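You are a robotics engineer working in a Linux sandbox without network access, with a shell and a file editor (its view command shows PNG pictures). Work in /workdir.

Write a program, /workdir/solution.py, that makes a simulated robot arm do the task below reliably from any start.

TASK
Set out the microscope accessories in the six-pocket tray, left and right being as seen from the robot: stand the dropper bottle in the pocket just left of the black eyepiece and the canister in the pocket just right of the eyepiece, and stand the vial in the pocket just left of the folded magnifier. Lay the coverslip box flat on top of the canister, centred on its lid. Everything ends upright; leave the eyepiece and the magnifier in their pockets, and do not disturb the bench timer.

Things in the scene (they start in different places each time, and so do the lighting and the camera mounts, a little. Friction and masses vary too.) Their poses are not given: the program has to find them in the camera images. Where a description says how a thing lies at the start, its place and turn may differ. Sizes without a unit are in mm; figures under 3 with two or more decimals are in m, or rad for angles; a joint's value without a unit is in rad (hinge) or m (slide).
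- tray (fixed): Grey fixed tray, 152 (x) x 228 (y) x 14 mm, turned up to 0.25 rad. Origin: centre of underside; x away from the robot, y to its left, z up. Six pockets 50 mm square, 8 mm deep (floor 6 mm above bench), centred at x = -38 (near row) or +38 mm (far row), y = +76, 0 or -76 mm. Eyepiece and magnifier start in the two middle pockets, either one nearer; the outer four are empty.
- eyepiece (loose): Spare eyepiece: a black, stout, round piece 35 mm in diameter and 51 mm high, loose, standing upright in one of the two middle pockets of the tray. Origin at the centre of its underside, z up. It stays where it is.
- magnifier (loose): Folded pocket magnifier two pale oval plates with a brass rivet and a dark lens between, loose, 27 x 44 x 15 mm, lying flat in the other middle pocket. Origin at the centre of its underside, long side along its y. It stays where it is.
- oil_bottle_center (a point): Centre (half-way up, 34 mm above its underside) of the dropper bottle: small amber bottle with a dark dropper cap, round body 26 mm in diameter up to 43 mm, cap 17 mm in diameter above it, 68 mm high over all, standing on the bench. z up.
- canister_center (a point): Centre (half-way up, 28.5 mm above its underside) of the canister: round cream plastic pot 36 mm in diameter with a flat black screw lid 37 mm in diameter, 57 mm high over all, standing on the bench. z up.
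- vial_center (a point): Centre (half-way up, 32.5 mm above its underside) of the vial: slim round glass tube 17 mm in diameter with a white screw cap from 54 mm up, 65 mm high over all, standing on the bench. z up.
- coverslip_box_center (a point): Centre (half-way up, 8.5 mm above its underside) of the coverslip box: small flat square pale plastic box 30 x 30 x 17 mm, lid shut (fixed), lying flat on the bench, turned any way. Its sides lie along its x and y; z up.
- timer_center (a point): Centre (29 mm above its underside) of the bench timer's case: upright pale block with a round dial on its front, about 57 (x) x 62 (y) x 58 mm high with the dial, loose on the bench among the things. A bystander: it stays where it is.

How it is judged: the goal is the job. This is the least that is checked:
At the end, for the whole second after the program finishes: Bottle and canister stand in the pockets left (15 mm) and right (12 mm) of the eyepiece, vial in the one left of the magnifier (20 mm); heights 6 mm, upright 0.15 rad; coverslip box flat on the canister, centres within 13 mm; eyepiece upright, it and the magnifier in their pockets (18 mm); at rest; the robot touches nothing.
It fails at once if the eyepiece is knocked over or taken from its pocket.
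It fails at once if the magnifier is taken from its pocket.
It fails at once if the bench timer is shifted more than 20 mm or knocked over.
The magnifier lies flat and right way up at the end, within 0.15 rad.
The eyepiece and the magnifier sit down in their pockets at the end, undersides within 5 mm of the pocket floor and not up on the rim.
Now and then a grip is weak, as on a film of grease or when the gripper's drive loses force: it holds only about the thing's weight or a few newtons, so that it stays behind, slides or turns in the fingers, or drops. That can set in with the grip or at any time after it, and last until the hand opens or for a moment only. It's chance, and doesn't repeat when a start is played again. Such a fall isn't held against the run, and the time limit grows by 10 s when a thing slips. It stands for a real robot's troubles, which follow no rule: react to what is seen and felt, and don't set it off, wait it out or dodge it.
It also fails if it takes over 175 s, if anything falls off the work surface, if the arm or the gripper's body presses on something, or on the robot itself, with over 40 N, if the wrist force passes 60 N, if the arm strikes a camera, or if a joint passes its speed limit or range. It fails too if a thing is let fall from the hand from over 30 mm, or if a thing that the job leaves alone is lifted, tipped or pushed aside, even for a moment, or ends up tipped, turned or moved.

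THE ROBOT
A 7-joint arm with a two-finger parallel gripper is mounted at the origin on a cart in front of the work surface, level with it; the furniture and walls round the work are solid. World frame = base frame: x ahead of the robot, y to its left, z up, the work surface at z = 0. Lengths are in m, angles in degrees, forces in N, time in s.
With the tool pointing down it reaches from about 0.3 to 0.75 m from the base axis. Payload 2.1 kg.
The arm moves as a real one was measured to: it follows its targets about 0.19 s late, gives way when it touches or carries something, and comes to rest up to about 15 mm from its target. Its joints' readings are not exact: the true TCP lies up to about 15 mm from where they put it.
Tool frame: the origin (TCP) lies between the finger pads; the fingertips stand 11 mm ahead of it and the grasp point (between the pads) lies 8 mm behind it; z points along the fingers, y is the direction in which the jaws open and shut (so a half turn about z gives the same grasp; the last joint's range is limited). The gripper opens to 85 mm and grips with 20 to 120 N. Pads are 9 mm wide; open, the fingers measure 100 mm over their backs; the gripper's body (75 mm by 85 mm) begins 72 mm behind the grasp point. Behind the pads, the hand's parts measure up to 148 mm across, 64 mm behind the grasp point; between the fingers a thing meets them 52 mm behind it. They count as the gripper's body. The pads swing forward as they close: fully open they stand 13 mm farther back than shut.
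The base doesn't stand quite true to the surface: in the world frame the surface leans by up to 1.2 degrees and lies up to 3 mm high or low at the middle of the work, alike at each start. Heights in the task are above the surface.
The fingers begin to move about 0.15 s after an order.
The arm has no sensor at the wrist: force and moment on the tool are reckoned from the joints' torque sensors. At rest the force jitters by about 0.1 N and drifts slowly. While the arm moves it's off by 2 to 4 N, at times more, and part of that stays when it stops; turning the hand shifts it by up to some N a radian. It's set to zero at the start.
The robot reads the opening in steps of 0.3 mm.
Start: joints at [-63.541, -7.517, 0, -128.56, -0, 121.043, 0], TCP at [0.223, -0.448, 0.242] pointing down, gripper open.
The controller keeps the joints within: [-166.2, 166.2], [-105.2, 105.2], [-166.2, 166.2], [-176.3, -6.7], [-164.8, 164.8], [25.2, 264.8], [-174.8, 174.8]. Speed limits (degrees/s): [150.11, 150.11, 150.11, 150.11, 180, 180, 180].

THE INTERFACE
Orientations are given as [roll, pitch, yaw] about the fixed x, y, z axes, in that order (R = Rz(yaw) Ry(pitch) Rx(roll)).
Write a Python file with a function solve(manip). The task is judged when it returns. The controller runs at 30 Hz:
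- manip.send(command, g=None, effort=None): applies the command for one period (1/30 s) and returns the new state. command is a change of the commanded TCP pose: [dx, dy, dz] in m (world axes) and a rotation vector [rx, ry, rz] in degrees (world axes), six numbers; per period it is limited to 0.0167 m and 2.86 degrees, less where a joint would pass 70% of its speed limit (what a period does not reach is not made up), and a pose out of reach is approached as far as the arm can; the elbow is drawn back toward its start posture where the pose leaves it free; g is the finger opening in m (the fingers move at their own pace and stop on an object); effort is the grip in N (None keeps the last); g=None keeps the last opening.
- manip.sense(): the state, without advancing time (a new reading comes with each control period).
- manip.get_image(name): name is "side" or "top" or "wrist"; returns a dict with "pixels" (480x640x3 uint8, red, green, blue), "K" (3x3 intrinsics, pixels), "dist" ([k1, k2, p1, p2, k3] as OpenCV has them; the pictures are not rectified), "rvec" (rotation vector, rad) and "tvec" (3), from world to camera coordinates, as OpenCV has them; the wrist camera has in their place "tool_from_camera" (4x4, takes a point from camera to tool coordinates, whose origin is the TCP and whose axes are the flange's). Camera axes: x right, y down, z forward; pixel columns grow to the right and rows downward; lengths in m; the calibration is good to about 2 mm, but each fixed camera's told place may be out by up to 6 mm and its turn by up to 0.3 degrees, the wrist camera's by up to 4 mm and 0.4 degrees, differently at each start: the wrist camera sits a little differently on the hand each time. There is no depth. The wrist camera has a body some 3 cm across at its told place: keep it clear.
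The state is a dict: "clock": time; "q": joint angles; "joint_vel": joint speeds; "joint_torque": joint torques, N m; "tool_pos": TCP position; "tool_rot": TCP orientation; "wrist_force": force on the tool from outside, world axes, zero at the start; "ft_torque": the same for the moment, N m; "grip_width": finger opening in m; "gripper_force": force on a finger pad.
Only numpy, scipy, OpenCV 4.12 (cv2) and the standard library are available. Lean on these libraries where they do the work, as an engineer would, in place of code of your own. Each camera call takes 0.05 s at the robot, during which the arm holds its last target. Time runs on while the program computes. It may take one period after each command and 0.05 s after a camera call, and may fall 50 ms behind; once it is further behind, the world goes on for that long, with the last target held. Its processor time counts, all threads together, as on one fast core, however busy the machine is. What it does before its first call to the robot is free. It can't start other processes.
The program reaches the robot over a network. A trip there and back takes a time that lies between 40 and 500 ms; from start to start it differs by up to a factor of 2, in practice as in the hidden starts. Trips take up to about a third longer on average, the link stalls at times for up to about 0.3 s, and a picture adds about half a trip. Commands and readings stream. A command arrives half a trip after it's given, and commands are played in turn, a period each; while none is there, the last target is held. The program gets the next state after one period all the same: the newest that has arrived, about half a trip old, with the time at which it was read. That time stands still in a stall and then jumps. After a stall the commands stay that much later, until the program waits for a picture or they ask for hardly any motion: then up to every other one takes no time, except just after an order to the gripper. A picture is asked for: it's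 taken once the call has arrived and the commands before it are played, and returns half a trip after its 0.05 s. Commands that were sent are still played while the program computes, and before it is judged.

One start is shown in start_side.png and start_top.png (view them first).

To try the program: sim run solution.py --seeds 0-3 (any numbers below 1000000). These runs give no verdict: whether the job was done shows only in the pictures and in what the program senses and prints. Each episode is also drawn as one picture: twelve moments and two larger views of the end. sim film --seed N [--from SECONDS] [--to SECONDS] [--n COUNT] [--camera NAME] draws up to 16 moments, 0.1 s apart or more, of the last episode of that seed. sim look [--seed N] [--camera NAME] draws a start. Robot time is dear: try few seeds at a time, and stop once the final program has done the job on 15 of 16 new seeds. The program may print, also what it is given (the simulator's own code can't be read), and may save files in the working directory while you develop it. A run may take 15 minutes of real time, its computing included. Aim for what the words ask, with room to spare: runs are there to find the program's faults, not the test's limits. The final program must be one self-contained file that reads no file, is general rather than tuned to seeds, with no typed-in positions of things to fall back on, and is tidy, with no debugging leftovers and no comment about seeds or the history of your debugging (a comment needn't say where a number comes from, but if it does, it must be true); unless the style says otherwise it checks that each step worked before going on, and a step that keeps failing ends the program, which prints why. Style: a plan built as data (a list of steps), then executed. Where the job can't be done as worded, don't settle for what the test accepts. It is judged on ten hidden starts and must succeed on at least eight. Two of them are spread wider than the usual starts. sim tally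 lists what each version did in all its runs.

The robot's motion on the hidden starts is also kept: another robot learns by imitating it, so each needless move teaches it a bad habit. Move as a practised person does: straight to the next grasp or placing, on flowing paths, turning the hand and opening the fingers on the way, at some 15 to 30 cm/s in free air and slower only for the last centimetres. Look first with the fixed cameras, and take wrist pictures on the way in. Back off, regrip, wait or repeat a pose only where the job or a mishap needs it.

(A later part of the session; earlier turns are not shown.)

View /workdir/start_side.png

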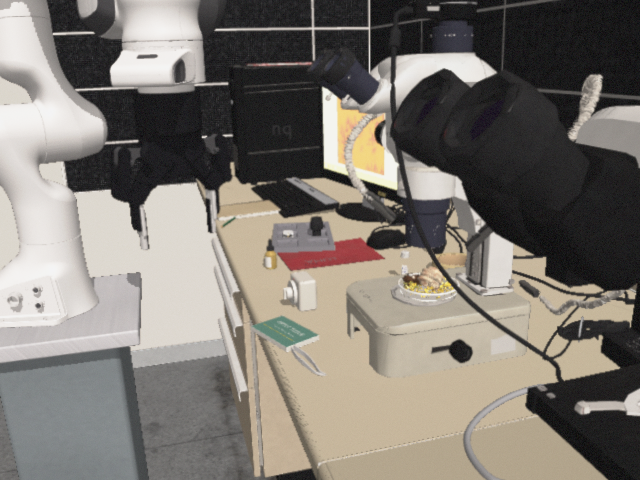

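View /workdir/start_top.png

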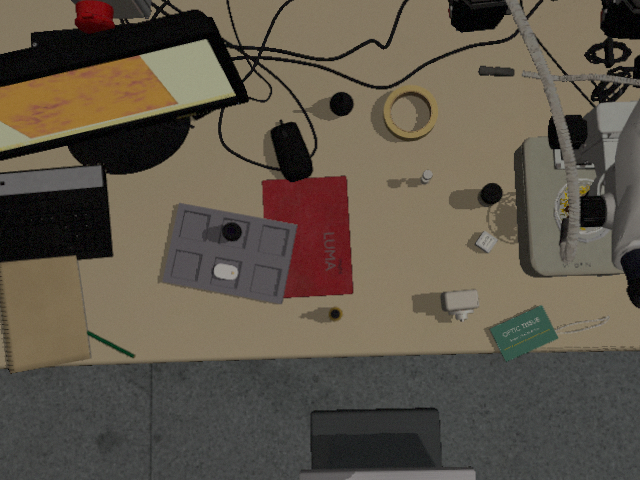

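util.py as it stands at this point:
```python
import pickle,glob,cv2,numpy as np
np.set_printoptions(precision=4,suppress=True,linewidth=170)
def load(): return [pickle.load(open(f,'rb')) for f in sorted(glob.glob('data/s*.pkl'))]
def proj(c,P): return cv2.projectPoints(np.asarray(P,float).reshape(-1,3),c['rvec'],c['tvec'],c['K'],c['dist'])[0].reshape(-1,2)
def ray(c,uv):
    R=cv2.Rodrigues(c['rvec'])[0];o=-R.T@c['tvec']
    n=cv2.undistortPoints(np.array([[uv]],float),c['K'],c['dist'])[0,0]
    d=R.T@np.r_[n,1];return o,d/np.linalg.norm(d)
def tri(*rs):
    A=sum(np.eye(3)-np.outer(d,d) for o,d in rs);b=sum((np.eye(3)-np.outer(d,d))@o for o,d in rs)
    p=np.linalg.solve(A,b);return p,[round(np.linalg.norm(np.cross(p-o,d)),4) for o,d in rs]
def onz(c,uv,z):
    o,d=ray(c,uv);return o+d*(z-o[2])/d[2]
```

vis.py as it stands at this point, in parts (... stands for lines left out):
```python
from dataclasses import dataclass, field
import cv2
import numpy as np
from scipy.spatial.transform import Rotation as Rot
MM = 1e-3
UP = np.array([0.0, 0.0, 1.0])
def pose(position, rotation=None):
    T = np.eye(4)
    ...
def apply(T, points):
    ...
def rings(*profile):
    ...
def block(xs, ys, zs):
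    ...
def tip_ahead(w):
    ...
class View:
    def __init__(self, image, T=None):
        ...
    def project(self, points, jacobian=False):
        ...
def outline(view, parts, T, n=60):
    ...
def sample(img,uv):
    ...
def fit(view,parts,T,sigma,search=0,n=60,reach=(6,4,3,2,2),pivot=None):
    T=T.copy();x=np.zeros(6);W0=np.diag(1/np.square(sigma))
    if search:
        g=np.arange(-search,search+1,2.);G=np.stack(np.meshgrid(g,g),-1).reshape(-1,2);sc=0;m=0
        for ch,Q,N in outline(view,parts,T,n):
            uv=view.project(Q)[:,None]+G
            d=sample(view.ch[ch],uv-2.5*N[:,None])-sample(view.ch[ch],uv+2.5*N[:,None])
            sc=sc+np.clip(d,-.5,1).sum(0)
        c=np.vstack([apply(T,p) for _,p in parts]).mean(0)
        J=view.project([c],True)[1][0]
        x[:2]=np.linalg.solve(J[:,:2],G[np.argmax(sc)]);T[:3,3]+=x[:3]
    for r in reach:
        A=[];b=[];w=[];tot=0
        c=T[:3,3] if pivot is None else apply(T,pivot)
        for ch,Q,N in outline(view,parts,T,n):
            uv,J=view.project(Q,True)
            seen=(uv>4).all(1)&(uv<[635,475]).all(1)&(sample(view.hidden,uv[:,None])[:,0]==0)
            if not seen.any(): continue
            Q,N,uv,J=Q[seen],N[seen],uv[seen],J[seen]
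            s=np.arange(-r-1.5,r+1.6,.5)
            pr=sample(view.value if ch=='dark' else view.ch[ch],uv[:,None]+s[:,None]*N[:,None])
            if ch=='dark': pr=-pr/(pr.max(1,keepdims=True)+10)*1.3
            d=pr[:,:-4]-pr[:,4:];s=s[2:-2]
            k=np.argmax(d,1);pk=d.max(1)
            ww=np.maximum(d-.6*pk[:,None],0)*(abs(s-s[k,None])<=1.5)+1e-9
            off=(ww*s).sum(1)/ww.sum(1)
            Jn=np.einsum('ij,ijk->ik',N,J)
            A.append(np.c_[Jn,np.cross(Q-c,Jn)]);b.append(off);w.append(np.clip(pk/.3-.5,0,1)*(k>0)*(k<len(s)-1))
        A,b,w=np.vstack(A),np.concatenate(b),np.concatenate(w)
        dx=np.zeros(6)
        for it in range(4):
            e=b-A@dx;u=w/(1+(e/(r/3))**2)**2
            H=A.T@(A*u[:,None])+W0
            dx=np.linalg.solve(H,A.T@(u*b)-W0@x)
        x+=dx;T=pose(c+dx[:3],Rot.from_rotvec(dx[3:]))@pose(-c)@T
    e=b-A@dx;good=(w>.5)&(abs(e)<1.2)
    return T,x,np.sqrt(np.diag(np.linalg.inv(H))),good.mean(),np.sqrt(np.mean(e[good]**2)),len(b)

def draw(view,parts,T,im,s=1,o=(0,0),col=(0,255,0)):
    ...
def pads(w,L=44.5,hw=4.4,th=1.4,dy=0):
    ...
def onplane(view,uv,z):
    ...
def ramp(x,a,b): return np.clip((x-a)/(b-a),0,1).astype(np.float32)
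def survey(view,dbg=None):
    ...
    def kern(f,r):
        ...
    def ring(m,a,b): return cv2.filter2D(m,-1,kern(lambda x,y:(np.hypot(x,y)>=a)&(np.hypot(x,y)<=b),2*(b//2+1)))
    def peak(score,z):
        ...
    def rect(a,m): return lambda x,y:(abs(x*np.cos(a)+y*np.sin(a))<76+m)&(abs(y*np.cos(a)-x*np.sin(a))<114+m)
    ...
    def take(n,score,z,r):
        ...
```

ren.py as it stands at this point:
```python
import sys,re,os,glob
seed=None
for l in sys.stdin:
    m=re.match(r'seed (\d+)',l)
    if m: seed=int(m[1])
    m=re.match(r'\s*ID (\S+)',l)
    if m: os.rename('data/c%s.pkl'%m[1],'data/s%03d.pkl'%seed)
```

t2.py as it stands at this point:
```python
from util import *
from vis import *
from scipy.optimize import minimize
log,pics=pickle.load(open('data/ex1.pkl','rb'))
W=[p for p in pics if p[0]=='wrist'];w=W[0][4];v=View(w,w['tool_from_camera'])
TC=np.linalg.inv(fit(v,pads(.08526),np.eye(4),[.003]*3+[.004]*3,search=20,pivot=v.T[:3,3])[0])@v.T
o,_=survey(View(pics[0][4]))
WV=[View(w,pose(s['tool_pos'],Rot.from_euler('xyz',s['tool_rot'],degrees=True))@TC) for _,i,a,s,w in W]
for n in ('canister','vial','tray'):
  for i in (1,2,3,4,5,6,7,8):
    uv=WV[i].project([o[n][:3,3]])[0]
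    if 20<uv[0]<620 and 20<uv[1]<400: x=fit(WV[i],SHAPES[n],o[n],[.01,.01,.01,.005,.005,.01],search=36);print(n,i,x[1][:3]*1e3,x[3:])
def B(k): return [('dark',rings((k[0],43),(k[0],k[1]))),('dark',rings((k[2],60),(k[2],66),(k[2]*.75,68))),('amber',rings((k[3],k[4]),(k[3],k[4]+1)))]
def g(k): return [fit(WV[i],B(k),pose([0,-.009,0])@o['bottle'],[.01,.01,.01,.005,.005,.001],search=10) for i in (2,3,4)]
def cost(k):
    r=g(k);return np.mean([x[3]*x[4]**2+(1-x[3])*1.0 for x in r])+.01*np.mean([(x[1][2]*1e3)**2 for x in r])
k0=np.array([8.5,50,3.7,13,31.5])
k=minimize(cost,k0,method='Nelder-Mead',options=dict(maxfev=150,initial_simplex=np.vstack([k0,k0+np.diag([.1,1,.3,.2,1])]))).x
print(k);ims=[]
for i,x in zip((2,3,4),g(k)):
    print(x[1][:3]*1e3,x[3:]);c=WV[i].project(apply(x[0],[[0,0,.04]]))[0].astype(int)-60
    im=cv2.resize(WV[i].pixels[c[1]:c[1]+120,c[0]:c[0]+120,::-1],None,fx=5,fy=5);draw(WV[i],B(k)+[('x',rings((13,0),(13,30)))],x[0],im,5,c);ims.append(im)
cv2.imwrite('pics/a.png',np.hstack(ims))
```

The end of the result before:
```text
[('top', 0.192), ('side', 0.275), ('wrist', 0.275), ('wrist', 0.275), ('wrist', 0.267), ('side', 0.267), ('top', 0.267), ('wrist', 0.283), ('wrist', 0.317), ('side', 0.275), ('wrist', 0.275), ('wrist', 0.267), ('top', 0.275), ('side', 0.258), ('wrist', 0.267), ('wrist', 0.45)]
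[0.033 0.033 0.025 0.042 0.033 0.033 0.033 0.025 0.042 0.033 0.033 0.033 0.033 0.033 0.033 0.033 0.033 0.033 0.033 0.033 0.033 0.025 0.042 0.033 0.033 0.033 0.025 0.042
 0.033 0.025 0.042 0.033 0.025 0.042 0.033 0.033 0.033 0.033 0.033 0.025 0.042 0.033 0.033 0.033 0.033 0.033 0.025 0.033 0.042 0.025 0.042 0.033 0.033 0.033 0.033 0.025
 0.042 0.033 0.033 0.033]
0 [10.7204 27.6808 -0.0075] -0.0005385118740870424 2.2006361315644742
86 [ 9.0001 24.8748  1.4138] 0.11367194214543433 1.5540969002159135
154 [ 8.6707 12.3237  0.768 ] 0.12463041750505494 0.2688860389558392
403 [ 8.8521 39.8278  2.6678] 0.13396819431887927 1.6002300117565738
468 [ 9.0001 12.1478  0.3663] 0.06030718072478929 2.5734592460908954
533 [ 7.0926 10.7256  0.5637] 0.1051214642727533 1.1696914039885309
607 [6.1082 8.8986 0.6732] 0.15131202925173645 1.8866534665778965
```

```bash
cd /workdir; cat > solution.py <<'E'
"""Set out the microscope accessories in the six-pocket tray.

The top camera finds everything and a plan of transfers is drawn up.  On the way in to each grasp
and each placing one wrist picture ties the target to the hand, which cancels the errors of the
joint readings and of the camera mounts.  Lengths are in m and angles in rad, except in the shape
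tables, which are in mm.  A hand pose is (x, y, z, yaw, lean): the hand points down, is leant about
the axis of its jaws and is then turned about the vertical.
"""
from collections import deque
from dataclasses import dataclass

import cv2
import numpy as np
from scipy.interpolate import BSpline
from scipy.spatial.transform import Rotation

MM = 1e-3
DT = 1 / 30
UP = np.array([0.0, 0.0, 1.0])


class Failure(Exception):
    """The job cannot go on."""


class Mishap(Exception):
    """A step went wrong in a way that another try may mend."""


# ---------------------------------------------------------------- geometry

def pose(position=(0, 0, 0), rotvec=(0, 0, 0)):
    T = np.eye(4)
    T[:3, :3] = cv2.Rodrigues(np.array(rotvec, float))[0]
    T[:3, 3] = position
    return T


def apply(T, points):
    return np.asarray(points, float) @ T[:3, :3].T + T[:3, 3]


def heading(vector):
    return np.arctan2(vector[1], vector[0])


def hand_rotation(hand):
    hand = np.asarray(hand)
    return Rotation.from_euler("ZYX", np.stack([hand[..., 3], hand[..., 4], np.full_like(hand[..., 4], np.pi)], -1))


def hand_frame(hand):
    return pose(hand[:3], hand_rotation(hand).as_rotvec())


def shifted(hand, offset):
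    return hand + np.r_[offset, 0, 0]


def rings(*profile):
    """Points of a round body from its (radius, height) pairs in mm."""
    a = np.linspace(0, 2 * np.pi, 40, endpoint=False)
    return MM * np.vstack([np.c_[r * np.cos(a), r * np.sin(a), np.full_like(a, z)] for r, z in profile])


def block(xs, ys, zs):
    """Corners of a block from its bounds in mm."""
    return MM * np.array([(x, y, z) for x in xs for y in ys for z in zs], float)


@dataclass
class Solid:
    """A block or a cylinder to keep clear of, centred on its frame."""
    frame: np.ndarray
    half: np.ndarray
    round: bool = False

    def distance(self, points):
        local = np.abs((points - self.frame[:3, 3]) @ self.frame[:3, :3])
        if self.round:
            local = np.stack([np.hypot(local[..., 0], local[..., 1]), 0 * local[..., 1], local[..., 2]], -1)
        gap = local - self.half
        return np.linalg.norm(np.maximum(gap, 0), axis=-1) + np.minimum(gap.max(-1), 0)


def standing(frame, size, round=False):
    """The solid of the given size whose underside is centred on the frame."""
    half = np.asarray(size) / 2
    return Solid(frame @ pose(half[2] * UP), half, round)


def keep_out(*bounds):
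    corners = block(*bounds)
    return Solid(pose(corners.mean(0)), np.ptp(corners, axis=0) / 2)


# ---------------------------------------------------------------- the things, the hand and the bench

@dataclass(frozen=True)
class Shape:
    width: float
    height: float
    tip_height: float   # of the fingertips above the underside, when it is gripped standing
    parts: tuple        # convex parts to look for: (what sets it off from its ground, points)
    round: bool = True


SHAPES = {
    "bottle": Shape(26 * MM, 68 * MM, 14 * MM, (("dark", rings((8.4, 43), (8.4, 50.6))),
                                                ("dark", rings((3.3, 60), (3.3, 66), (2.5, 68))),
                                                ("amber", rings((13, 32), (13, 33))))),
    "vial": Shape(17 * MM, 65 * MM, 24 * MM, (("grey", rings((8.5, 54), (8.5, 64), (7.5, 65))),)),
    "canister": Shape(37 * MM, 57 * MM, 22 * MM, (("dark", rings((18.5, 45), (18.5, 56), (17.5, 57))),)),
    "box": Shape(30 * MM, 17 * MM, 5 * MM, (("grey", block((-15, 15), (-15, 15), (0, 17))),), round=False),
}
TRAY_SIZE = MM * np.array([152, 228, 14])
TRAY_PARTS = (("grey", block((-76, 76), (-114, 114), (0, 14))),)
ROW, COLUMN, POCKET_FLOOR = 38 * MM, 76 * MM, 6 * MM

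# Room left to the bench's fixed furniture.
FURNITURE = (
    keep_out((485, 770), (-600, -255), (0, 70)),      # microscope base
    keep_out((480, 630), (-600, -236), (160, 390)),   # gooseneck lamp, front
    keep_out((630, 850), (-600, -205), (270, 420)),   # gooseneck lamp, back
    keep_out((400, 630), (-600, -272), (340, 490)),   # microscope head
    keep_out((685, 800), (115, 200), (0, 35)),        # mouse
    keep_out((760, 1000), (200, 800), (0, 450)),      # monitor
)
GATE = np.array([0.33, -0.15, 0.17])   # the hand comes round the microscope's head by way of this point

GRIP = 30.0
JAW_PLAY = 24 * MM
FREE_SPEED, APPROACH_SPEED, TOUCH_SPEED = 0.28, 0.13, 0.018
TURN_SPEED = 1.2
ACCELERATION = 0.7
CLEARANCE = 14 * MM


def tip_ahead(opening):
    """How far the fingertips stand ahead of the TCP; they swing on links 57 mm long."""
    return MM * (11 - 0.935 * (56.9 - np.sqrt(57.1 ** 2 - (opening / MM / 2 - 5) ** 2)))


def pad_parts(opening):
    tip, y = tip_ahead(opening) / MM, opening / MM / 2
    return [("dark", block((-4.4, 4.4), (s * y, s * (y + 1.4)), (tip - 44.5, tip))) for s in (-1, 1)]


def hand_blocks(opening):
    """Blocks that cover what the wrist camera sees of the hand."""
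    tip, y = tip_ahead(opening) / MM, opening / MM / 2
    blocks = [block((-22, 22), (-45, 45), (-100, -68))]
    for s in (-1, 1):
        blocks.append(block((-6, 6), (s * (y - 1), s * (y + 11)), (tip - 48, tip + 1)))
        blocks.append(np.vstack([block((-14, 14), (s * (y - 1), s * (y + 24)), (tip - 46,)),
                                 block((-16, 16), (s * 15, s * 70), (-80,))]))
    return blocks


def hand_balls(opening):
    """Balls (x, y, z, radius) that cover the hand, its camera and the arm's wrist."""
    tip, y = tip_ahead(opening) / MM, opening / MM / 2
    balls = [(0, 0, -115, 45), (0, 0, -160, 45), (-66, -6, -160, 22), (48, 48, -205, 38),
             (0, 0, -215, 50), (0, 0, -275, 50), (0, 0, -330, 50)]
    for s in (-1, 1):
        balls += [(0, s * (y + 3.5), tip - 5, 5), (0, s * (y + 4), tip - 17, 6.5), (0, s * (y + 6), tip - 32, 8),
                  (0, s * (y + 12), tip - 52, 14), (0, s * (37 + y / 2), -72, 17), (0, s * 42, -95, 20)]
    return MM * np.array(balls)


def clearance(hands, balls, solids):
    """For each hand pose, the least distance from the balls it carries to the solids."""
    hands = np.atleast_2d(hands)
    centres = hands[:, None, :3] + np.einsum("nij,bj->nbi", hand_rotation(hands).as_matrix(), balls[:, :3])
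    return np.min([(solid.distance(centres) - balls[:, 3]).min(1) for solid in solids], axis=0)


# ---------------------------------------------------------------- pictures

def sample(image, pixels):
    return cv2.remap(image, pixels.astype(np.float32), None, cv2.INTER_LINEAR, borderMode=cv2.BORDER_REPLICATE)


def ramp(x, low, high):
    return np.clip((x - low) / (high - low), 0, 1).astype(np.float32)


@dataclass
class Fit:
    frame: np.ndarray
    support: float      # share of the visible outline that lies on an edge
    spread: np.ndarray  # standard deviations of the position


class View:
    """A picture with its camera's pose.  Colour ratios are used, as shadows leave them alone."""

    def __init__(self, image, frame=None):
        self.K, self.dist = np.asarray(image["K"], float), np.asarray(image["dist"], float)
        self.frame = np.linalg.inv(pose(image["tvec"], image["rvec"])) if frame is None else frame
        rgb = cv2.GaussianBlur(np.asarray(image["pixels"], np.float32), (0, 0), 0.8)
        self.value = cv2.max(cv2.max(rgb[..., 0], rgb[..., 1]), rgb[..., 2])
        r, g, b = cv2.split(cv2.log(rgb + 8))
        self.light, self.blue, self.red = cv2.log(self.value + 8), b - (r + g) / 2, r - g
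        self.cues = {"dark": -self.light / 1.2, "grey": self.blue / 0.12, "amber": -self.blue / 0.4}
        self.hidden = np.zeros(self.value.shape, np.uint8)

    def project(self, points):
        """The points' pixels, and how these change with the points."""
        to_camera = np.linalg.inv(self.frame)
        pixels, J = cv2.projectPoints(apply(to_camera, points), np.zeros(3), np.zeros(3), self.K, self.dist)
        return pixels.reshape(-1, 2), J[:, 3:6].reshape(-1, 2, 3) @ to_camera[:3, :3]

    def hide(self, points):
        """Take no notice of edges behind the points' convex hull."""
        local = apply(np.linalg.inv(self.frame), points)
        pixels = (local / local[:, 2:]) @ self.K[:2].T
        cv2.fillConvexPoly(self.hidden, cv2.convexHull(np.round(pixels).astype(np.int32)), 255)

    def visible(self, pixels):
        inside = (pixels > 4).all(1) & (pixels < np.array(self.value.shape[::-1]) - 5).all(1)
        return inside & (sample(self.hidden, pixels[:, None])[:, 0] == 0)

    def outline(self, parts, frame, count):
        """For each part: its cue, points along its outline and their outward normals in the picture."""
        outlines, cover = [], []
        for cue, points in parts:
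            points = apply(frame, points)
            pixels = self.project(points)[0].astype(np.float32)
            hull = cv2.convexHull(pixels, returnPoints=False).ravel()
            following = np.roll(hull, -1)
            side = pixels[following] - pixels[hull]
            length = np.linalg.norm(side, axis=1) + 1e-9
            along = np.r_[0, np.cumsum(length)]
            at = (np.arange(count) + 0.5) / count * along[-1]
            k = np.searchsorted(along, at) - 1
            share = ((at - along[k]) / length[k])[:, None]
            rim = points[hull[k]] * (1 - share) + points[following[k]] * share
            normals = np.c_[side[k, 1], -side[k, 0]] / length[k, None]
            bare = np.array([all(cv2.pointPolygonTest(c, tuple(p), True) < -2 for c in cover)
                             for p in self.project(rim)[0]])
            cover.append(pixels[hull])
            if bare.any():
                outlines.append((cue, rim[bare], normals[bare]))
        return outlines

    def search(self, parts, frame, radius, count):
        """The level shift, of up to `radius` pixels, that best lays the outline on the picture."""
        steps = np.arange(-radius, radius + 1, 2.0)
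        shifts = np.stack(np.meshgrid(steps, steps), -1).reshape(-1, 2)
        score = np.zeros(len(shifts))
        for cue, rim, normals in self.outline(parts, frame, count):
            pixels, step = self.project(rim)[0][:, None] + shifts, 2.5 * normals[:, None]
            contrast = sample(self.cues[cue], pixels - step) - sample(self.cues[cue], pixels + step)
            score += (np.clip(contrast, -0.5, 1) * (sample(self.hidden, pixels) == 0)).sum(0)
        J = self.project(apply(frame, parts[0][1].mean(0, keepdims=True)))[1][0]
        return np.r_[np.linalg.solve(J[:, :2], shifts[np.argmax(score)]), 0]

    def edges(self, cue, pixels, normals, reach):
        """Distance along each normal to the strongest edge of the right sense, and its weight."""
        s = np.arange(-reach - 1.5, reach + 1.6, 0.5)
        line = pixels[:, None] + s[:, None] * normals[:, None]
        if cue == "dark":
            profile = sample(self.value, line)
            profile = -1.3 * profile / (profile.max(1, keepdims=True) + 10)
        else:
            profile = sample(self.cues[cue], line)
        drop, s = profile[:, :-4] - profile[:, 4:], s[2:-2]
        best, peak = drop.argmax(1), drop.max(1)
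        crest = np.maximum(drop - 0.6 * peak[:, None], 0) * (np.abs(s - s[best, None]) <= 1.5) + 1e-9
        weight = np.clip(peak / 0.3 - 0.5, 0, 1) * (best > 0) * (best < len(s) - 1)
        return (crest * s).sum(1) / crest.sum(1), weight

    def fit(self, parts, frame, sigma, radius=0, count=60, reaches=(6, 4, 3, 2), pivot=(0, 0, 0)):
        """Fit the parts' outline to the picture; `sigma` is the doubt in the frame's place and turn."""
        prior, moved = np.diag(1 / np.square(sigma)), np.zeros(6)
        if radius:
            moved[:3] = self.search(parts, frame, radius, count)
            frame = pose(moved[:3]) @ frame
        for reach in reaches:
            centre, rows = apply(frame, pivot), []
            for cue, rim, normals in self.outline(parts, frame, count):
                pixels, J = self.project(rim)
                offset, weight = self.edges(cue, pixels, normals, reach)
                J = np.einsum("ij,ijk->ik", normals, J)
                rows.append(np.c_[J, np.cross(rim - centre, J), offset, weight][self.visible(pixels)])
            rows = np.vstack(rows)
            if len(rows) < 8:
                return Fit(frame, 0.0, np.array(sigma[:3]))
            J, offset, weight, step = rows[:, :6], rows[:, 6], rows[:, 7], np.zeros(6)
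            for _ in range(4):
                robust = weight / (1 + (3 * (offset - J @ step) / reach) ** 2) ** 2
                information = J.T @ (J * robust[:, None]) + prior
                step = np.linalg.solve(information, J.T @ (robust * offset) - prior @ moved)
            moved += step
            frame = pose(centre + step[:3], step[3:]) @ pose(-centre) @ frame
        support = np.mean((weight > 0.5) & (np.abs(offset - J @ step) < 1.2))
        return Fit(frame, support, np.sqrt(np.diag(np.linalg.inv(information))[:3]))


class BenchMap:
    """The top picture laid flat on a grid over the bench, with colours relative to the bench's."""
    CELL, HEIGHT = 2 * MM, 30 * MM

    def __init__(self, view):
        self.view = view
        x, y = np.meshgrid(np.arange(0.34, 0.82, self.CELL), np.arange(-0.30, 0.56, self.CELL), indexing="ij")
        self.points = np.stack([x, y, np.full_like(x, self.HEIGHT)], -1)
        grid = np.array([[0, self.CELL, x[0, 0]], [self.CELL, 0, y[0, 0]], [0, 0, self.HEIGHT], [0, 0, 1]])
        to_grid = np.linalg.inv((np.linalg.inv(view.frame) @ grid)[:3])
        pixels = cv2.initUndistortRectifyMap(view.K, view.dist, to_grid, np.eye(3), x.shape[::-1], cv2.CV_32FC2)[0]
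        self.open = (x > 0.375) & (y > -0.255) & (np.hypot(x, y) < 0.79)
        light, blue, red = (sample(c, pixels) for c in (view.light, view.blue, view.red))
        bare = self.open & (y < 0.05)
        self.light, self.blue, self.red = (c - np.median(c[bare]) for c in (light, blue, red))
        self.pale = ramp(self.blue, 0.04, 0.11) * ramp(self.light, -1.2, -0.9) * ramp(np.abs(self.red), 0.35, 0.25)
        self.amber = ramp(-self.blue, 0.1, 0.35) * ramp(self.red, 0.6, 0.45)
        self.dark = ramp(-self.light, 0.5, 1.1)

    def mean(self, layer, size, inside):
        """The layer's mean over the region `inside(x, y)`, in mm, around every cell."""
        steps = np.arange(-size // 2, size // 2 + 1) * self.CELL / MM
        kernel = inside(*np.meshgrid(steps, steps, indexing="ij")).astype(np.float32)
        return cv2.filter2D(layer, -1, kernel / kernel.sum())

    def ring(self, layer, inner, outer):
        return self.mean(layer, outer + outer % 2, lambda x, y: (np.hypot(x, y) >= inner) & (np.hypot(x, y) <= outer))

    def foot(self, points, height):
        """Where on the bench the things stand that are seen at the map's points and are that high."""
        eye = self.view.frame[:3, 3]
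        return (eye + (points - eye) * (height - eye[2]) / (self.HEIGHT - eye[2])) * [1, 1, 0]

    def peak(self, score):
        cell = np.unravel_index(np.argmax(np.where(self.open, score, -1)), score.shape)
        return score[cell], self.points[cell]

    def claim(self, region):
        self.open &= ~region
        self.pale[region] = self.dark[region] = 0

    def take(self, name, score, least, radius):
        """The best match's point and the pale cells around it, which are then taken off the map."""
        best, point = self.peak(score)
        if best < least:
            raise Failure(f"the {name} is not to be seen on the bench")
        near = np.linalg.norm(self.points - point, axis=-1) < radius
        pale = self.points[near & (self.pale > 0.5)]
        self.claim(near)
        return point, pale

    def take_tray(self):
        def match(turn):
            def beyond(x, y):
                return np.maximum(np.abs(x * np.cos(turn) + y * np.sin(turn)) - 76,
                                  np.abs(y * np.cos(turn) - x * np.sin(turn)) - 114)
            return self.peak(self.mean(self.pale, 150, lambda x, y: beyond(x, y) < 0)
                             - 0.3 * self.mean(self.pale, 150, lambda x, y: np.abs(beyond(x, y) - 5) < 5))

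        (_, point), turn = max(((match(turn), turn) for turn in np.radians(np.arange(-25, 26, 5))),
                               key=lambda found: found[0][0])
        fit = self.view.fit(TRAY_PARTS, pose(self.foot(point, TRAY_SIZE[2]), turn * UP),
                            [0.01, 0.01, 1e-4, 1e-4, 1e-4, 0.1], count=160)
        if fit.support < 0.5:
            raise Failure("the tray is not to be seen on the bench")
        self.claim(standing(fit.frame, TRAY_SIZE).distance(self.foot(self.points, TRAY_SIZE[2])) < 5 * MM)
        return fit.frame


def footprint(points):
    """Frame and sides of the least rectangle round the points."""
    centre, sides, angle = cv2.minAreaRect((points[:, :2] / MM).astype(np.float32))
    return pose(MM * np.r_[centre, 0], np.radians(angle) * UP), MM * np.array(sides)


class Scene:
    """Where everything is, in the top camera's reckoning."""

    def __init__(self, view):
        bench = BenchMap(view)
        self.tray = bench.take_tray()
        middles = [view.project(apply(self.tray, rings((7, 14)) + [side * ROW, 0, 0]))[0] for side in (-1, 1)]
        near, far = (sample(view.value, pixels[:, None]).mean() for pixels in middles)
        if min(near, far) > 0.6 * max(near, far):
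            raise Failure("the eyepiece cannot be told from the magnifier")
        self.rows = {"eyepiece": -ROW, "magnifier": ROW} if near < far else {"eyepiece": ROW, "magnifier": -ROW}

        ring, self.things = bench.ring, {}
        point, _ = bench.take("canister", ring(bench.dark, 0, 16) - ring(bench.dark, 22, 28), 0.4, 24 * MM)
        self.things["canister"] = pose(bench.foot(point, 52 * MM))
        score = np.minimum(ring(bench.amber, 6, 14) - ring(bench.amber, 19, 25), ring(bench.dark, 0, 7) + 0.2)
        point, _ = bench.take("bottle", score, 0.15, 18 * MM)
        self.things["bottle"] = pose(bench.foot(point, 42 * MM))
        _, cells = bench.take("timer", ring(bench.pale, 0, 24) - ring(bench.pale, 46, 52), 0.4, 42 * MM)
        timer, sides = footprint(bench.foot(cells, 40 * MM))
        _, cells = bench.take("box", ring(bench.pale, 0, 15) - ring(bench.pale, 24, 30), 0.4, 25 * MM)
        self.things["box"] = footprint(bench.foot(cells, 12 * MM))[0]
        score = ring(bench.pale * ramp(bench.light, -0.8, 0.1), 0, 8) - ring(bench.pale, 17, 23)
        point, _ = bench.take("vial", score, 0.2, 15 * MM)
        self.things["vial"] = pose(bench.foot(point, 60 * MM))
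        for name, frame in self.things.items():
            sigma = [4 * MM, 4 * MM, 1e-4, 1e-4, 1e-4, 1e-4 if SHAPES[name].round else 0.2]
            self.things[name] = view.fit(SHAPES[name].parts, frame, sigma, count=32, reaches=(2, 2)).frame

        self.bystanders = [standing(self.tray, TRAY_SIZE),
                           standing(timer, np.r_[sides + 4 * MM, 58 * MM]),
                           standing(self.pocket("eyepiece", 0), MM * np.array([45, 45, 51]), round=True),
                           standing(self.pocket("magnifier", 0), MM * np.array([40, 48, 15]))]

    def pocket(self, beside, side):
        """The frame of a pocket's floor; `side` is +1 for the left, -1 for the right."""
        return self.tray @ pose([self.rows[beside], side * COLUMN, POCKET_FLOOR])

    def solids(self, but=()):
        things = [standing(frame, [SHAPES[name].width] * 2 + [SHAPES[name].height], SHAPES[name].round)
                  for name, frame in self.things.items() if name not in but]
        return things + self.bystanders + list(FURNITURE)


class Misalignment:
    """How the arm's reckoning of a place differs from the top camera's: a smooth field, learnt as the job goes."""

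    def __init__(self):
        self.places, self.offsets, self.doubts = np.zeros((0, 2)), np.zeros((0, 3)), np.zeros((0, 3))

    @staticmethod
    def kernel(a, b):
        middle = np.array([0.55, 0.1])
        return (9 * MM) ** 2 + 0.015 ** 2 * (a - middle) @ (b - middle).T

    def add(self, place, offset, spread):
        self.places = np.vstack([self.places, place[:2]])
        self.offsets = np.vstack([self.offsets, offset])
        self.doubts = np.vstack([self.doubts, np.hypot(spread, 1.5 * MM)])

    def at(self, place):
        """The offset at a place, and its standard deviation."""
        place = np.array([place[:2]])
        cross, own = self.kernel(self.places, place)[:, 0], self.kernel(place, place)[0, 0]
        gains = np.array([np.linalg.solve(self.kernel(self.places, self.places) + np.diag(doubt ** 2), cross)
                          for doubt in self.doubts.T])
        return (gains * self.offsets.T).sum(1), np.sqrt(own - gains @ cross + (1.5 * MM) ** 2)


# ---------------------------------------------------------------- motion

def curve(controls, count=240):
    """Hand poses along a smooth curve from the first control pose to the last."""
    degree = min(2, len(controls) - 1)
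    knots = np.r_[[0] * degree, np.linspace(0, 1, len(controls) - degree + 1), [1] * degree]
    return BSpline(knots, np.array(controls), degree)(np.linspace(0, 1, count))


def timed(path, speed, end_speed=0.0):
    """The path's pose for each control period, within the limits of speed, turn and acceleration."""
    moves = np.diff(path, axis=0) * [1, 1, 1, speed / TURN_SPEED, speed / TURN_SPEED]
    lengths = np.linalg.norm(moves, axis=1) + 1e-9
    bends = np.linalg.norm(np.diff(moves / lengths[:, None], axis=0), axis=1) / lengths[1:]
    v = np.r_[0, np.minimum(speed, np.sqrt(1.5 * ACCELERATION / (bends + 1e-9))), end_speed]
    for i in range(len(lengths)):
        v[i + 1] = min(v[i + 1], np.sqrt(v[i] ** 2 + 2 * ACCELERATION * lengths[i]))
    for i in reversed(range(len(lengths))):
        v[i] = min(v[i], np.sqrt(v[i + 1] ** 2 + 2 * ACCELERATION * lengths[i]))
    times = np.r_[0, np.cumsum(2 * lengths / (v[1:] + v[:-1]))]
    ticks = np.linspace(0, times[-1], int(np.ceil(times[-1] / DT)) + 1)[1:]
    return np.stack([np.interp(ticks, times, column) for column in path.T], 1)


class Arm:
    """Streams hand poses to the robot and trims away the error that its joints' friction leaves."""
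    LAG = 0.21

    def __init__(self, manip):
        self.manip = manip
        self.state = manip.sense()
        self.hand = np.r_[self.state["tool_pos"], np.radians(self.state["tool_rot"][2]), 0]
        self.sent = self.frame()
        self.history = deque([self.sent[:3, 3]] * 48, maxlen=48)
        self.trim = np.zeros(3)
        self.trip = 0.25

    def frame(self):
        turn = Rotation.from_euler("xyz", self.state["tool_rot"], degrees=True)
        return pose(self.state["tool_pos"], turn.as_rotvec())

    @property
    def opening(self):
        return self.state["grip_width"]

    @property
    def error(self):
        return np.asarray(self.state["tool_pos"]) - self.hand[:3]

    def expected(self):
        """The position and velocity that the newest reading would show if the joints had no friction."""
        age = np.arange(len(self.history))[::-1] * DT - (self.trip + self.LAG - DT)
        weights = np.exp(-0.5 * (age / 0.085) ** 2)
        weights /= weights.sum()
        history = np.array(self.history)
        return weights @ history, weights @ np.gradient(history, DT, axis=0)

    def step(self, hand, opening=None, trim=(1, 1, 1)):
        """Command one period; `trim` says along which axes the error is to be corrected."""
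        self.hand = np.array(hand)
        target = hand_frame(shifted(self.hand, self.trim))
        turn = Rotation.from_matrix(target[:3, :3] @ self.sent[:3, :3].T).as_rotvec(degrees=True)
        clock = self.state["clock"]
        self.state = self.manip.send(np.r_[target[:3, 3] - self.sent[:3, 3], turn], opening, GRIP)
        self.sent = target
        self.history.append(target[:3, 3])
        if self.state["clock"] > clock:
            position, velocity = self.expected()
            change = position - self.state["tool_pos"] - self.trim
            speed = np.linalg.norm(velocity)
            change -= velocity * (velocity @ change) / (speed ** 2 + 0.015 ** 2)
            change *= 0.35 / (1 + (speed / 0.15) ** 2) * np.array(trim)
            self.trim = np.clip(self.trim + np.clip(change, -MM, MM), -20 * MM, 20 * MM)

    def hold(self, seconds, opening=None):
        for _ in range(round(seconds / DT)):
            self.step(self.hand, opening, trim=(0, 0, 0))

    def follow(self, path, speed, opening=None, watch=None, end_speed=0.0):
        for hand in timed(path, speed, end_speed):
            self.step(hand, opening)
            if watch:
                watch()

    def settle(self, good, seconds):
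        """Keep trimming until `good(error)` holds, but for no longer than that."""
        for _ in range(round(seconds / DT)):
            if good(self.error):
                return
            self.step(self.hand)

    def picture(self, camera):
        clock = self.state["clock"]
        image = self.manip.get_image(camera)
        self.state = self.manip.sense()
        took = self.state["clock"] - clock
        if clock > 0 and took > 0.05:
            self.trip = min(self.trip, (took - 0.05) / 1.5)
        self.history.extend([self.history[-1]] * round(took / DT))
        return image


# ---------------------------------------------------------------- the job

@dataclass(frozen=True)
class Step:
    thing: str
    goal: np.ndarray        # frame of the thing's underside when it is in place
    on: str = "tray"


def make_plan(scene):
    """The far pockets are filled first, so that nothing is carried over the stacked box."""
    right = scene.pocket("eyepiece", -1)
    return [Step("bottle", scene.pocket("eyepiece", +1)),
            Step("vial", scene.pocket("magnifier", +1)),
            Step("canister", right),
            Step("box", right @ pose(SHAPES["canister"].height * UP), on="canister")]


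class Worker:
    def __init__(self, manip):
        self.arm = Arm(manip)
        top = self.arm.picture("top")
        self.mount = self.calibrate_wrist_camera()
        self.scene = Scene(View(top))
        self.misalignment = Misalignment()
        self.lift = 0.0

    def calibrate_wrist_camera(self):
        """The camera's true pose on the hand, from where it sees the finger pads."""
        image = self.arm.picture("wrist")
        told = np.asarray(image["tool_from_camera"], float)
        fit = View(image, told).fit(pad_parts(self.arm.opening), pose(), [3 * MM] * 3 + [0.004] * 3,
                                    radius=20, pivot=told[:3, 3])
        return np.linalg.inv(fit.frame) @ told if fit.support > 0.5 else told

    def wrist_view(self):
        arm = self.arm
        arm.hold(0.27)
        image = arm.picture("wrist")
        view = View(image, arm.frame() @ self.mount)
        for points in hand_blocks(arm.opening):
            view.hide(apply(arm.frame(), points))
        return view

    def for_arm(self, hand):
        return shifted(hand, self.misalignment.at(hand)[0])

    def sight(self, view, name, parts, frame, pivot=(0, 0, 0), turn=1e-3, count=60):
        """Find in a wrist picture what the scene has at `frame`; returns its frame in the arm's reckoning."""
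        place = apply(frame, pivot)
        offset, doubt = self.misalignment.at(place)
        fit = view.fit(parts, pose(offset) @ frame, [8 * MM, 8 * MM, doubt[2], 0.006, 0.006, turn],
                       radius=int(np.clip(24 + 3 * doubt[0] / MM, 0, 60)), count=count, pivot=pivot)
        print('  sight', name, 'prior', np.round(offset / MM, 1), 'got', np.round((apply(fit.frame, pivot) - place) / MM, 1), np.round(fit.spread / MM, 1), round(fit.support, 2), 't', round(self.arm.state['clock'], 2))
        if fit.support < 0.4:
            raise Mishap(f"the wrist camera does not see the {name}")
        self.misalignment.add(place, apply(fit.frame, pivot) - place, fit.spread)
        return fit.frame

    @staticmethod
    def grasp_at(shape, frame, yaw, lean):
        """The hand pose that grips a standing thing, the pads crossing its axis about their middle."""
        hand = np.r_[frame[:3, 3], yaw, lean]
        forward = hand_frame(hand)[:3, 2]
        overlap = min(20 * MM, (shape.height - shape.tip_height) / 2)
        contact = shape.tip_height + overlap * np.cos(lean) + 4.5 * MM * abs(np.sin(lean))
        return shifted(hand, contact * UP + (overlap - tip_ahead(shape.width)) * forward)

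    def choose_grasp(self, name):
        """The grasp with room around it that needs the least turning and leaning."""
        shape, frame = SHAPES[name], self.scene.things[name]
        ahead = heading(frame[:3, 3])
        if shape.round:
            yaws = ahead + np.radians(np.arange(-130, 131, 10))
        else:
            yaws = heading(frame[:3, 0]) + np.pi / 2 * np.arange(-4, 5)
            yaws = yaws[np.abs(yaws - ahead) < np.radians(140)]
        hands = np.array([self.grasp_at(shape, frame, yaw, lean)
                          for yaw in yaws for lean in np.radians([0, -7, 7, -14, 14, -21, 21])])
        hovers = np.array([self.hover_over(shape, hand) for hand in hands])
        balls, solids = hand_balls(shape.width + JAW_PLAY), self.scene.solids(but=[name])
        room = np.min([clearance(h, balls, solids) for h in (hands, (hands + hovers) / 2, hovers)], axis=0)
        cost = (0.5 * np.abs(hands[:, 3] - self.arm.hand[3]) + 0.6 * np.abs(hands[:, 3] - ahead)
                + 5 * np.abs(hands[:, 4]) + 250 * np.maximum(CLEARANCE - room, 0))
        best = np.argmin(cost)
        print('  grasp', name, np.round(hands[best, :3], 3), np.round(np.degrees(hands[best, 3:])), 'room', round(room[best] / MM))
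        return hands[best]

    @staticmethod
    def hover_over(shape, grasp):
        """The pose, back along the fingers, from which a grasp is looked at."""
        back = max(shape.height + 20 * MM - shape.tip_height, 50 * MM)
        return shifted(grasp, -back * hand_frame(grasp)[:3, 2])

    def route(self, end, balls, solids):
        """A flowing path to `end` that first rises clear and then arches no higher than it must."""
        start = self.arm.hand
        if start[1] < -0.3:
            return curve([start, np.r_[GATE, 0.4 * start[3:] + 0.6 * end[3:]], end])
        back = -hand_frame(start)[:3, 2]
        back = back / back[2]
        paths = []
        for height in max(start[2] + self.lift + 20 * MM, end[2]) + np.arange(0, 0.1, 0.01):
            first = shifted(start, (height - start[2]) * back)
            last = shifted(end, (height - end[2]) * UP)
            share = min(0.3, 0.11 / (np.linalg.norm((last - first)[:2]) + 1e-6))
            rise = max(2 * self.lift - (height - start[2]), self.lift / 2, MM)
            controls = [start, shifted(start, rise * back), first, first + share * (last - first),
                        last - share * (last - first), last - 0.15 * share * (last - first), end]
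            paths.append(curve(controls))
            away = paths[-1][np.minimum(np.linalg.norm(paths[-1][:, :2] - start[:2], axis=1),
                                        np.linalg.norm(paths[-1][:, :2] - end[:2], axis=1)) > 20 * MM]
            offset = self.misalignment.at(end)[0]
            if len(away) == 0 or clearance(shifted(away[::3], -offset), balls, solids).min() > CLEARANCE:
                return paths[-1]
        return paths[3]

    def pick(self, name):
        """Grip the thing; returns its frame in the hand."""
        arm, shape = self.arm, SHAPES[name]
        opening = shape.width + JAW_PLAY
        grasp = self.choose_grasp(name)
        arm.follow(self.route(self.for_arm(self.hover_over(shape, grasp)), hand_balls(opening),
                              self.scene.solids()[:-len(FURNITURE)]), FREE_SPEED, opening)
        self.lift = 0.0
        before = self.scene.things[name]
        frame = self.sight(self.wrist_view(), name, shape.parts, before, turn=1e-3 if shape.round else 0.1)
        turned = 0 if shape.round else heading((frame @ np.linalg.inv(before))[:3, 0])
        grasp = self.grasp_at(shape, frame, grasp[3] + turned, grasp[4])
        above = grasp + 0.7 * (self.hover_over(shape, grasp) - grasp)
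        arm.follow(curve([arm.hand, above, (above + grasp) / 2, grasp]), APPROACH_SPEED)
        axes = hand_frame(grasp)[:3, :3]
        t0 = arm.state['clock']
        arm.settle(lambda error: (np.abs(error @ axes) < MM * np.array([1.2, 2, 3])).all(), 1.5)
        print('  settled', round(arm.state['clock'] - t0, 2), np.round(arm.error @ axes / MM, 1), 'trim', np.round(arm.trim / MM, 1))
        self.close()
        print('  closed', round(arm.opening / MM, 1), round(arm.state['gripper_force'], 1), np.round(arm.error @ axes / MM, 1))
        self.lift = shape.height - shape.tip_height
        if abs(arm.opening - shape.width) > 3 * MM:
            raise Mishap(f"the fingers closed to {arm.opening / MM:.0f} mm on the {name}")
        level = pose(frame[:3, 3], heading(frame[:3, 0]) * UP)
        held = np.linalg.inv(hand_frame(shifted(grasp, arm.error))) @ level
        held[1, 3] = 0
        return held

    def close(self):
        arm, wide = self.arm, self.arm.opening
        widths = deque(maxlen=3)
        for _ in range(round(2 / DT)):
            clock = arm.state["clock"]
            arm.hold(DT, 0.0)
            if arm.state["clock"] > clock:
                widths.append(arm.opening)
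            if len(widths) == 3 and np.ptp(widths) < 0.5 * MM and arm.opening < wide - 2 * MM:
                return

    def place(self, step, held):
        arm, name, shape = self.arm, step.thing, SHAPES[step.thing]
        width = arm.opening

        def watch():
            if arm.opening < width - 3 * MM:
                raise Mishap(f"the {name} slipped out of the fingers")

        def putting(point, yaw):
            hand = np.r_[point, yaw, arm.hand[4]]
            return shifted(hand, -hand_frame(hand)[:3, :3] @ held[:3, 3])

        goal = step.goal[:3, 3]
        yaws = heading(goal) + np.radians(np.arange(-130, 131, 5))
        hands = np.array([putting(goal, yaw) for yaw in yaws])
        solids = self.scene.solids(but=[name, step.on])
        solids = [s for s in solids if s is not self.scene.bystanders[0]]
        room = clearance(hands, hand_balls(shape.width + JAW_PLAY), solids)
        yaw = yaws[np.argmin(np.abs(yaws - arm.hand[3]) + 250 * np.maximum(CLEARANCE - room, 0))]

        slack = min(shape.height - shape.tip_height, 25 * MM)
        load = np.array([np.r_[apply(held, (z + shape.width / 2) * UP), shape.width / 2] for z in (-slack, 0, 20 * MM)])
        hover = self.for_arm(putting(goal + (slack + 24 * MM) * UP, yaw))
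        arm.follow(self.route(hover, np.vstack([hand_balls(width), load]), self.scene.solids(but=[name])[:-len(FURNITURE)]),
                   FREE_SPEED, watch=watch)
        self.lift = 0.0
        view = self.wrist_view()
        watch()
        r = shape.width / MM / (2 if shape.round else 1.4) + 2
        view.hide(apply(arm.frame() @ held, rings((r, 0), (r, shape.height / MM))))
        if step.on == "tray":
            pivot = apply(np.linalg.inv(self.scene.tray), goal)
            point = apply(self.sight(view, "tray", TRAY_PARTS, self.scene.tray, pivot, turn=0.01, count=200), pivot)
        else:
            base = SHAPES[step.on]
            point = apply(self.sight(view, step.on, base.parts, self.scene.things[step.on], base.height * UP), base.height * UP)
        self.set_down(putting(point, yaw), watch)
        arm.hold(0.25, shape.width + JAW_PLAY)
        self.scene.things[name] = step.goal
        self.lift = shape.height - shape.tip_height

    def set_down(self, hand, watch):
        """Lower the thing until its support is felt, then take the pressure off."""
        arm, forces = self.arm, []

        def feel():
            watch()
            forces.append(arm.state["wrist_force"][2])

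        near = shifted(hand, 4 * MM * UP)
        arm.follow(curve([arm.hand, near + np.r_[0, 0, 0.6 * (arm.hand[2] - near[2]), 0, 0], near]),
                   APPROACH_SPEED, watch=feel, end_speed=TOUCH_SPEED)
        t0 = arm.state['clock']
        while arm.hand[2] > hand[2] - 16 * MM:
            arm.step(shifted(arm.hand, -TOUCH_SPEED * DT * UP), trim=(1, 1, 0))
            feel()
            if min(forces[-2:]) > np.median(forces) + 3:
                break
        else:
            raise Mishap("nothing was felt under the thing")
        print('  touch', round(arm.state['clock'] - t0, 2), np.round((arm.state['tool_pos'] - hand[:3]) / MM, 1), np.round(forces[-12:] - np.median(forces), 1))
        arm.step(np.r_[arm.hand[:2], arm.state["tool_pos"][2], arm.hand[3:]], trim=(0, 0, 0))

    def run(self, plan):
        for step in plan:
            self.place(step, self.pick(step.thing))
        end = shifted(self.arm.hand, [0, 0, 0.1])
        self.arm.follow(curve([self.arm.hand, end]), FREE_SPEED)
        self.wrist_view()


def solve(manip):
    try:
        worker = Worker(manip)
        worker.run(make_plan(worker.scene))
    except (Failure, Mishap) as failure:
        print(f"Stopped: {failure}.")
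E
cat > rec.py <<'E'
import pickle,sys,types,traceback,numpy as np
mod=types.ModuleType('sol');sys.modules['sol']=mod
exec(compile(open('solution.py').read(),'solution.py','exec'),mod.__dict__)
class Rec:
    def __init__(s,m): s.m=m;s.log=[];s.pics=[];s.fits=[]
    def sense(s): return s.m.sense()
    def send(s,c,g=None,e=None):
        r=s.m.send(c,g,e);s.log.append((np.array(c),g,r));return r
    def get_image(s,n):
        im=s.m.get_image(n);s.pics.append((n,len(s.log),s.m.sense(),im));return im
def solve(m,hook=None):
    r=Rec(m);V=mod.View;f0=V.fit
    def fit(self,parts,frame,*a,**k):
        o=f0(self,parts,frame,*a,**k);r.fits.append((len(r.pics)-1,self.frame,self.hidden.copy() if self.hidden.any() else None,parts,frame,o.frame,o.support));return o
    V.fit=fit
    if hook: hook(mod,r)
    try: mod.solve(r)
    except Exception: print(traceback.format_exc())
    h='%.5f'%r.pics[0][3]['tvec'][0]
    pickle.dump(dict(log=r.log,pics=r.pics,fits=r.fits),open('data/c%s.pkl'%h,'wb'));print('ID',h)
E
cat > go.sh <<'E'
#!/bin/bash
sim run ${2:-rec.py} --seeds $1 > out.txt; grep -v ' ID ' out.txt
python3 - <<'P'
import re,os
for l in open('out.txt'):
    m=re.match(r'seed (\d+)',l)
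    if m: seed=int(m[1])
    m=re.match(r'\s*ID (\S+)',l)
    if m: os.rename('data/c%s.pkl'%m[1],'data/r%03d.pkl'%seed)
P
E
chmod +x go.sh
cat > show.py <<'E'
import sys
from util import *
import solution as S
def overlay(d,i,hid=True):
    n,k,s,im=d['pics'][i];o=im['pixels'][:,:,::-1].copy()
    for j,F,H,parts,f0,f,sup in d['fits']:
        if j!=i or (n=='wrist' and F[2,3]>1): continue
        v=S.View(im,F)
        if H is not None and hid: cv2.drawContours(o,cv2.findContours(H,cv2.RETR_LIST,cv2.CHAIN_APPROX_NONE)[0],-1,(255,100,0))
        for c,rim,N in v.outline(parts,f,60):
            for p in v.project(rim)[0]:
                if 0<p[0]<639 and 0<p[1]<479: cv2.circle(o,(int(round(p[0])),int(round(p[1]))),1,(0,255,0) if sup>.4 else (0,0,255),-1)
    cv2.putText(o,'%d %.1f'%(i,s['clock']),(5,20),0,.6,(0,255,255));return o
def sheet(ims,w=3,f='pics/a.png'):
    ims=ims+[0*ims[0]]*(-len(ims)%w);cv2.imwrite(f,np.vstack([np.hstack(ims[i:i+w]) for i in range(0,len(ims),w)]))
if __name__=='__main__':
    d=pickle.load(open('data/r%03d.pkl'%int(sys.argv[1]),'rb'));a=int(sys.argv[2]) if len(sys.argv)>2 else 2
    sheet([overlay(d,i) for i in range(a,min(a+9,len(d['pics'])))])
E
cat > off.py <<'E'
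from util import *
import solution as S,time
for k,d in enumerate(load()):
    class M:
        def sense(s): return d['s']
        def get_image(s,n): return d[n]
    t=time.process_time();w=S.Worker(M());print(k,time.process_time()-t)
    for n in ('bottle','vial','canister','box'):
        t=time.process_time();g=w.choose_grasp(n);
        if n=='bottle':
            p=w.route(w.hover_over(S.SHAPES[n],g),None,None);print('   start',S.clearance(p,S.hand_balls(.06),S.FURNITURE).min(),time.process_time()-t)
        w.arm.hand=g;del w.scene.things[n]
E
python3 off.py
```

```text
0 0.7945047459999999
  grasp bottle [ 0.577 -0.153  0.025] [-115.    0.] room 21
   start 0.008426661810122131 0.0430739339999997
  grasp vial [0.613 0.016 0.035] [1. 0.] room 94
  grasp canister [ 0.484 -0.183  0.032] [49.  7.] room 14
  grasp box [ 0.685 -0.214  0.016] [83. 21.] room 12
1 0.6778716069999997
  grasp bottle [ 0.587 -0.08   0.025] [-8.  0.] room 29
   start -0.026892971605914716 0.04363280700000027
  grasp vial [0.613 0.006 0.035] [1. 0.] room 56
  grasp canister [ 0.533 -0.172  0.032] [42.  7.] room 13
  grasp box [0.447 0.007 0.015] [-36.   0.] room 25
2 0.631841364
  grasp bottle [ 0.611 -0.083  0.025] [-8.  0.] room 30
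   start -0.031722121863709256 0.042767619999999784
  grasp vial [ 0.496 -0.218  0.036] [-83. -21.] room 16
  grasp canister [ 0.608 -0.201  0.033] [-78. -21.] room 15
  grasp box [ 0.677 -0.008  0.015] [-40.   0.] room 83
3 0.6556130629999997
  grasp bottle [ 0.656 -0.09   0.025] [-8.  0.] room 23
   start -0.03939422907521308 0.04234878600000069
  grasp vial [ 0.441 -0.003  0.035] [-0.  0.] room 36
  grasp canister [ 0.591 -0.127  0.032] [28.  0.] room 21
  grasp box [0.637 0.012 0.015] [30.  0.] room 86
4 0.6341985670000003
  grasp bottle [ 0.561 -0.085  0.025] [-59.   0.] room 17
   start 0.000848445172839607 0.04237879699999958
  grasp vial [ 0.588 -0.027  0.035] [-3.  0.] room 60
  grasp canister [ 0.493 -0.159  0.032] [32.  0.] room 16
  grasp box [ 0.624 -0.122  0.015] [29.  0.] room 26
5 0.646149307
  grasp bottle [0.461 0.008 0.025] [1. 0.] room 96
   start 0.011226208891464126 0.042550041999999344
  grasp vial [ 0.602 -0.025  0.035] [-2.  0.] room 54
  grasp canister [ 0.581 -0.138  0.032] [37.  0.] room 15
  grasp box [ 0.604 -0.198  0.016] [36. 21.] room 12
6 0.6445492540000002
  grasp bottle [ 0.553 -0.062  0.025] [-6.  0.] room 58
   start -0.017285762810123544 0.04265481600000065
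  grasp vial [ 0.468 -0.231  0.036] [-36. -21.] room 12
  grasp canister [ 0.654 -0.097  0.032] [-8.  0.] room 15
  grasp box [ 0.609 -0.148  0.016] [34.  7.] room 24
7 0.6514386349999999
  grasp bottle [ 0.711 -0.086  0.025] [-7.  0.] room 19
   start -0.04461570395436206 0.043279590000000034
  grasp vial [ 0.449 -0.041  0.035] [-5.  0.] room 55
  grasp canister [ 0.581 -0.     0.032] [-0.  0.] room 49
  grasp box [ 0.444 -0.139  0.016] [-15.  -7.] room 14
8 0.651577356999999
  grasp bottle [0.627 0.002 0.025] [0. 0.] room 81
   start -0.02123205492582494 0.0428470609999998
  grasp vial [ 0.457 -0.125  0.035] [-15.   0.] room 14
  grasp canister [ 0.503 -0.153  0.032] [23.  0.] room 18
  grasp box [ 0.512 -0.06   0.015] [48.  0.] room 50
9 0.6427237840000011
  grasp bottle [ 0.535 -0.115  0.025] [-62.   0.] room 18
   start 0.0007447913283899696 0.04281356799999969
  grasp vial [ 0.479 -0.19   0.036] [-91.  -7.] room 16
  grasp canister [ 0.555 -0.049  0.032] [-5.  0.] room 52
  grasp box [ 0.61  -0.177  0.016] [52. 14.] room 21
10 0.6402853149999999
  grasp bottle [ 0.488 -0.136  0.025] [4. 0.] room 18
   start -0.023345839003480792 0.042585783999999904
  grasp vial [ 0.579 -0.073  0.035] [-7.  0.] room 30
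  grasp canister [ 0.627 -0.005  0.032] [-0.  0.] room 20
  grasp box [ 0.439 -0.027  0.015] [27.  0.] room 102
11 0.6449188629999991
  grasp bottle [ 0.647 -0.053  0.025] [-5.  0.] room 17
   start -0.03235264085847075 0.04292940800000089
  grasp vial [ 0.516 -0.083  0.035] [-9.  0.] room 28
  grasp canister [ 0.484 -0.163  0.032] [41.  0.] room 17
  grasp box [0.524 0.005 0.015] [34.  0.] room 120
12 0.6494984200000005
  grasp bottle [ 0.64  -0.099  0.025] [-9.  0.] room 13
   start -0.03884942971256335 0.04322037100000031
  grasp vial [0.506 0.014 0.035] [-8.  0.] room 14
  grasp canister [0.683 0.017 0.032] [1. 0.] room 57
  grasp box [ 0.474 -0.208  0.016] [-101.  -14.] room 16
13 0.6511277619999998
  grasp bottle [0.508 0.025 0.025] [3. 0.] room 39
   start 0.0032886613665275843 0.042355712999999184
  grasp vial [ 0.473 -0.141  0.035] [13.  0.] room 21
  grasp canister [ 0.627 -0.128  0.032] [38.  0.] room 14
  grasp box [0.566 0.006 0.016] [ 11. -14.] room 14
14 0.6409115990000007
  grasp bottle [ 0.604 -0.009  0.025] [-1.  0.] room 67
   start -0.018742052548841728 0.044740321000000804
  grasp vial [0.696 0.036 0.035] [3. 0.] room 39
  grasp canister [0.417 0.123 0.032] [16.  0.] room 42
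  grasp box [ 0.695 -0.049  0.015] [25.  0.] room 95
15 0.7291854460000007
  grasp bottle [0.488 0.004 0.025] [1. 0.] room 78
   start 0.005062614892070688 0.05922667699999984
  grasp vial [ 0.656 -0.181  0.036] [35. 21.] room 17
  grasp canister [ 0.472 -0.149  0.032] [22.  0.] room 22
  grasp box [ 0.626 -0.116  0.015] [27.  0.] room 18
```

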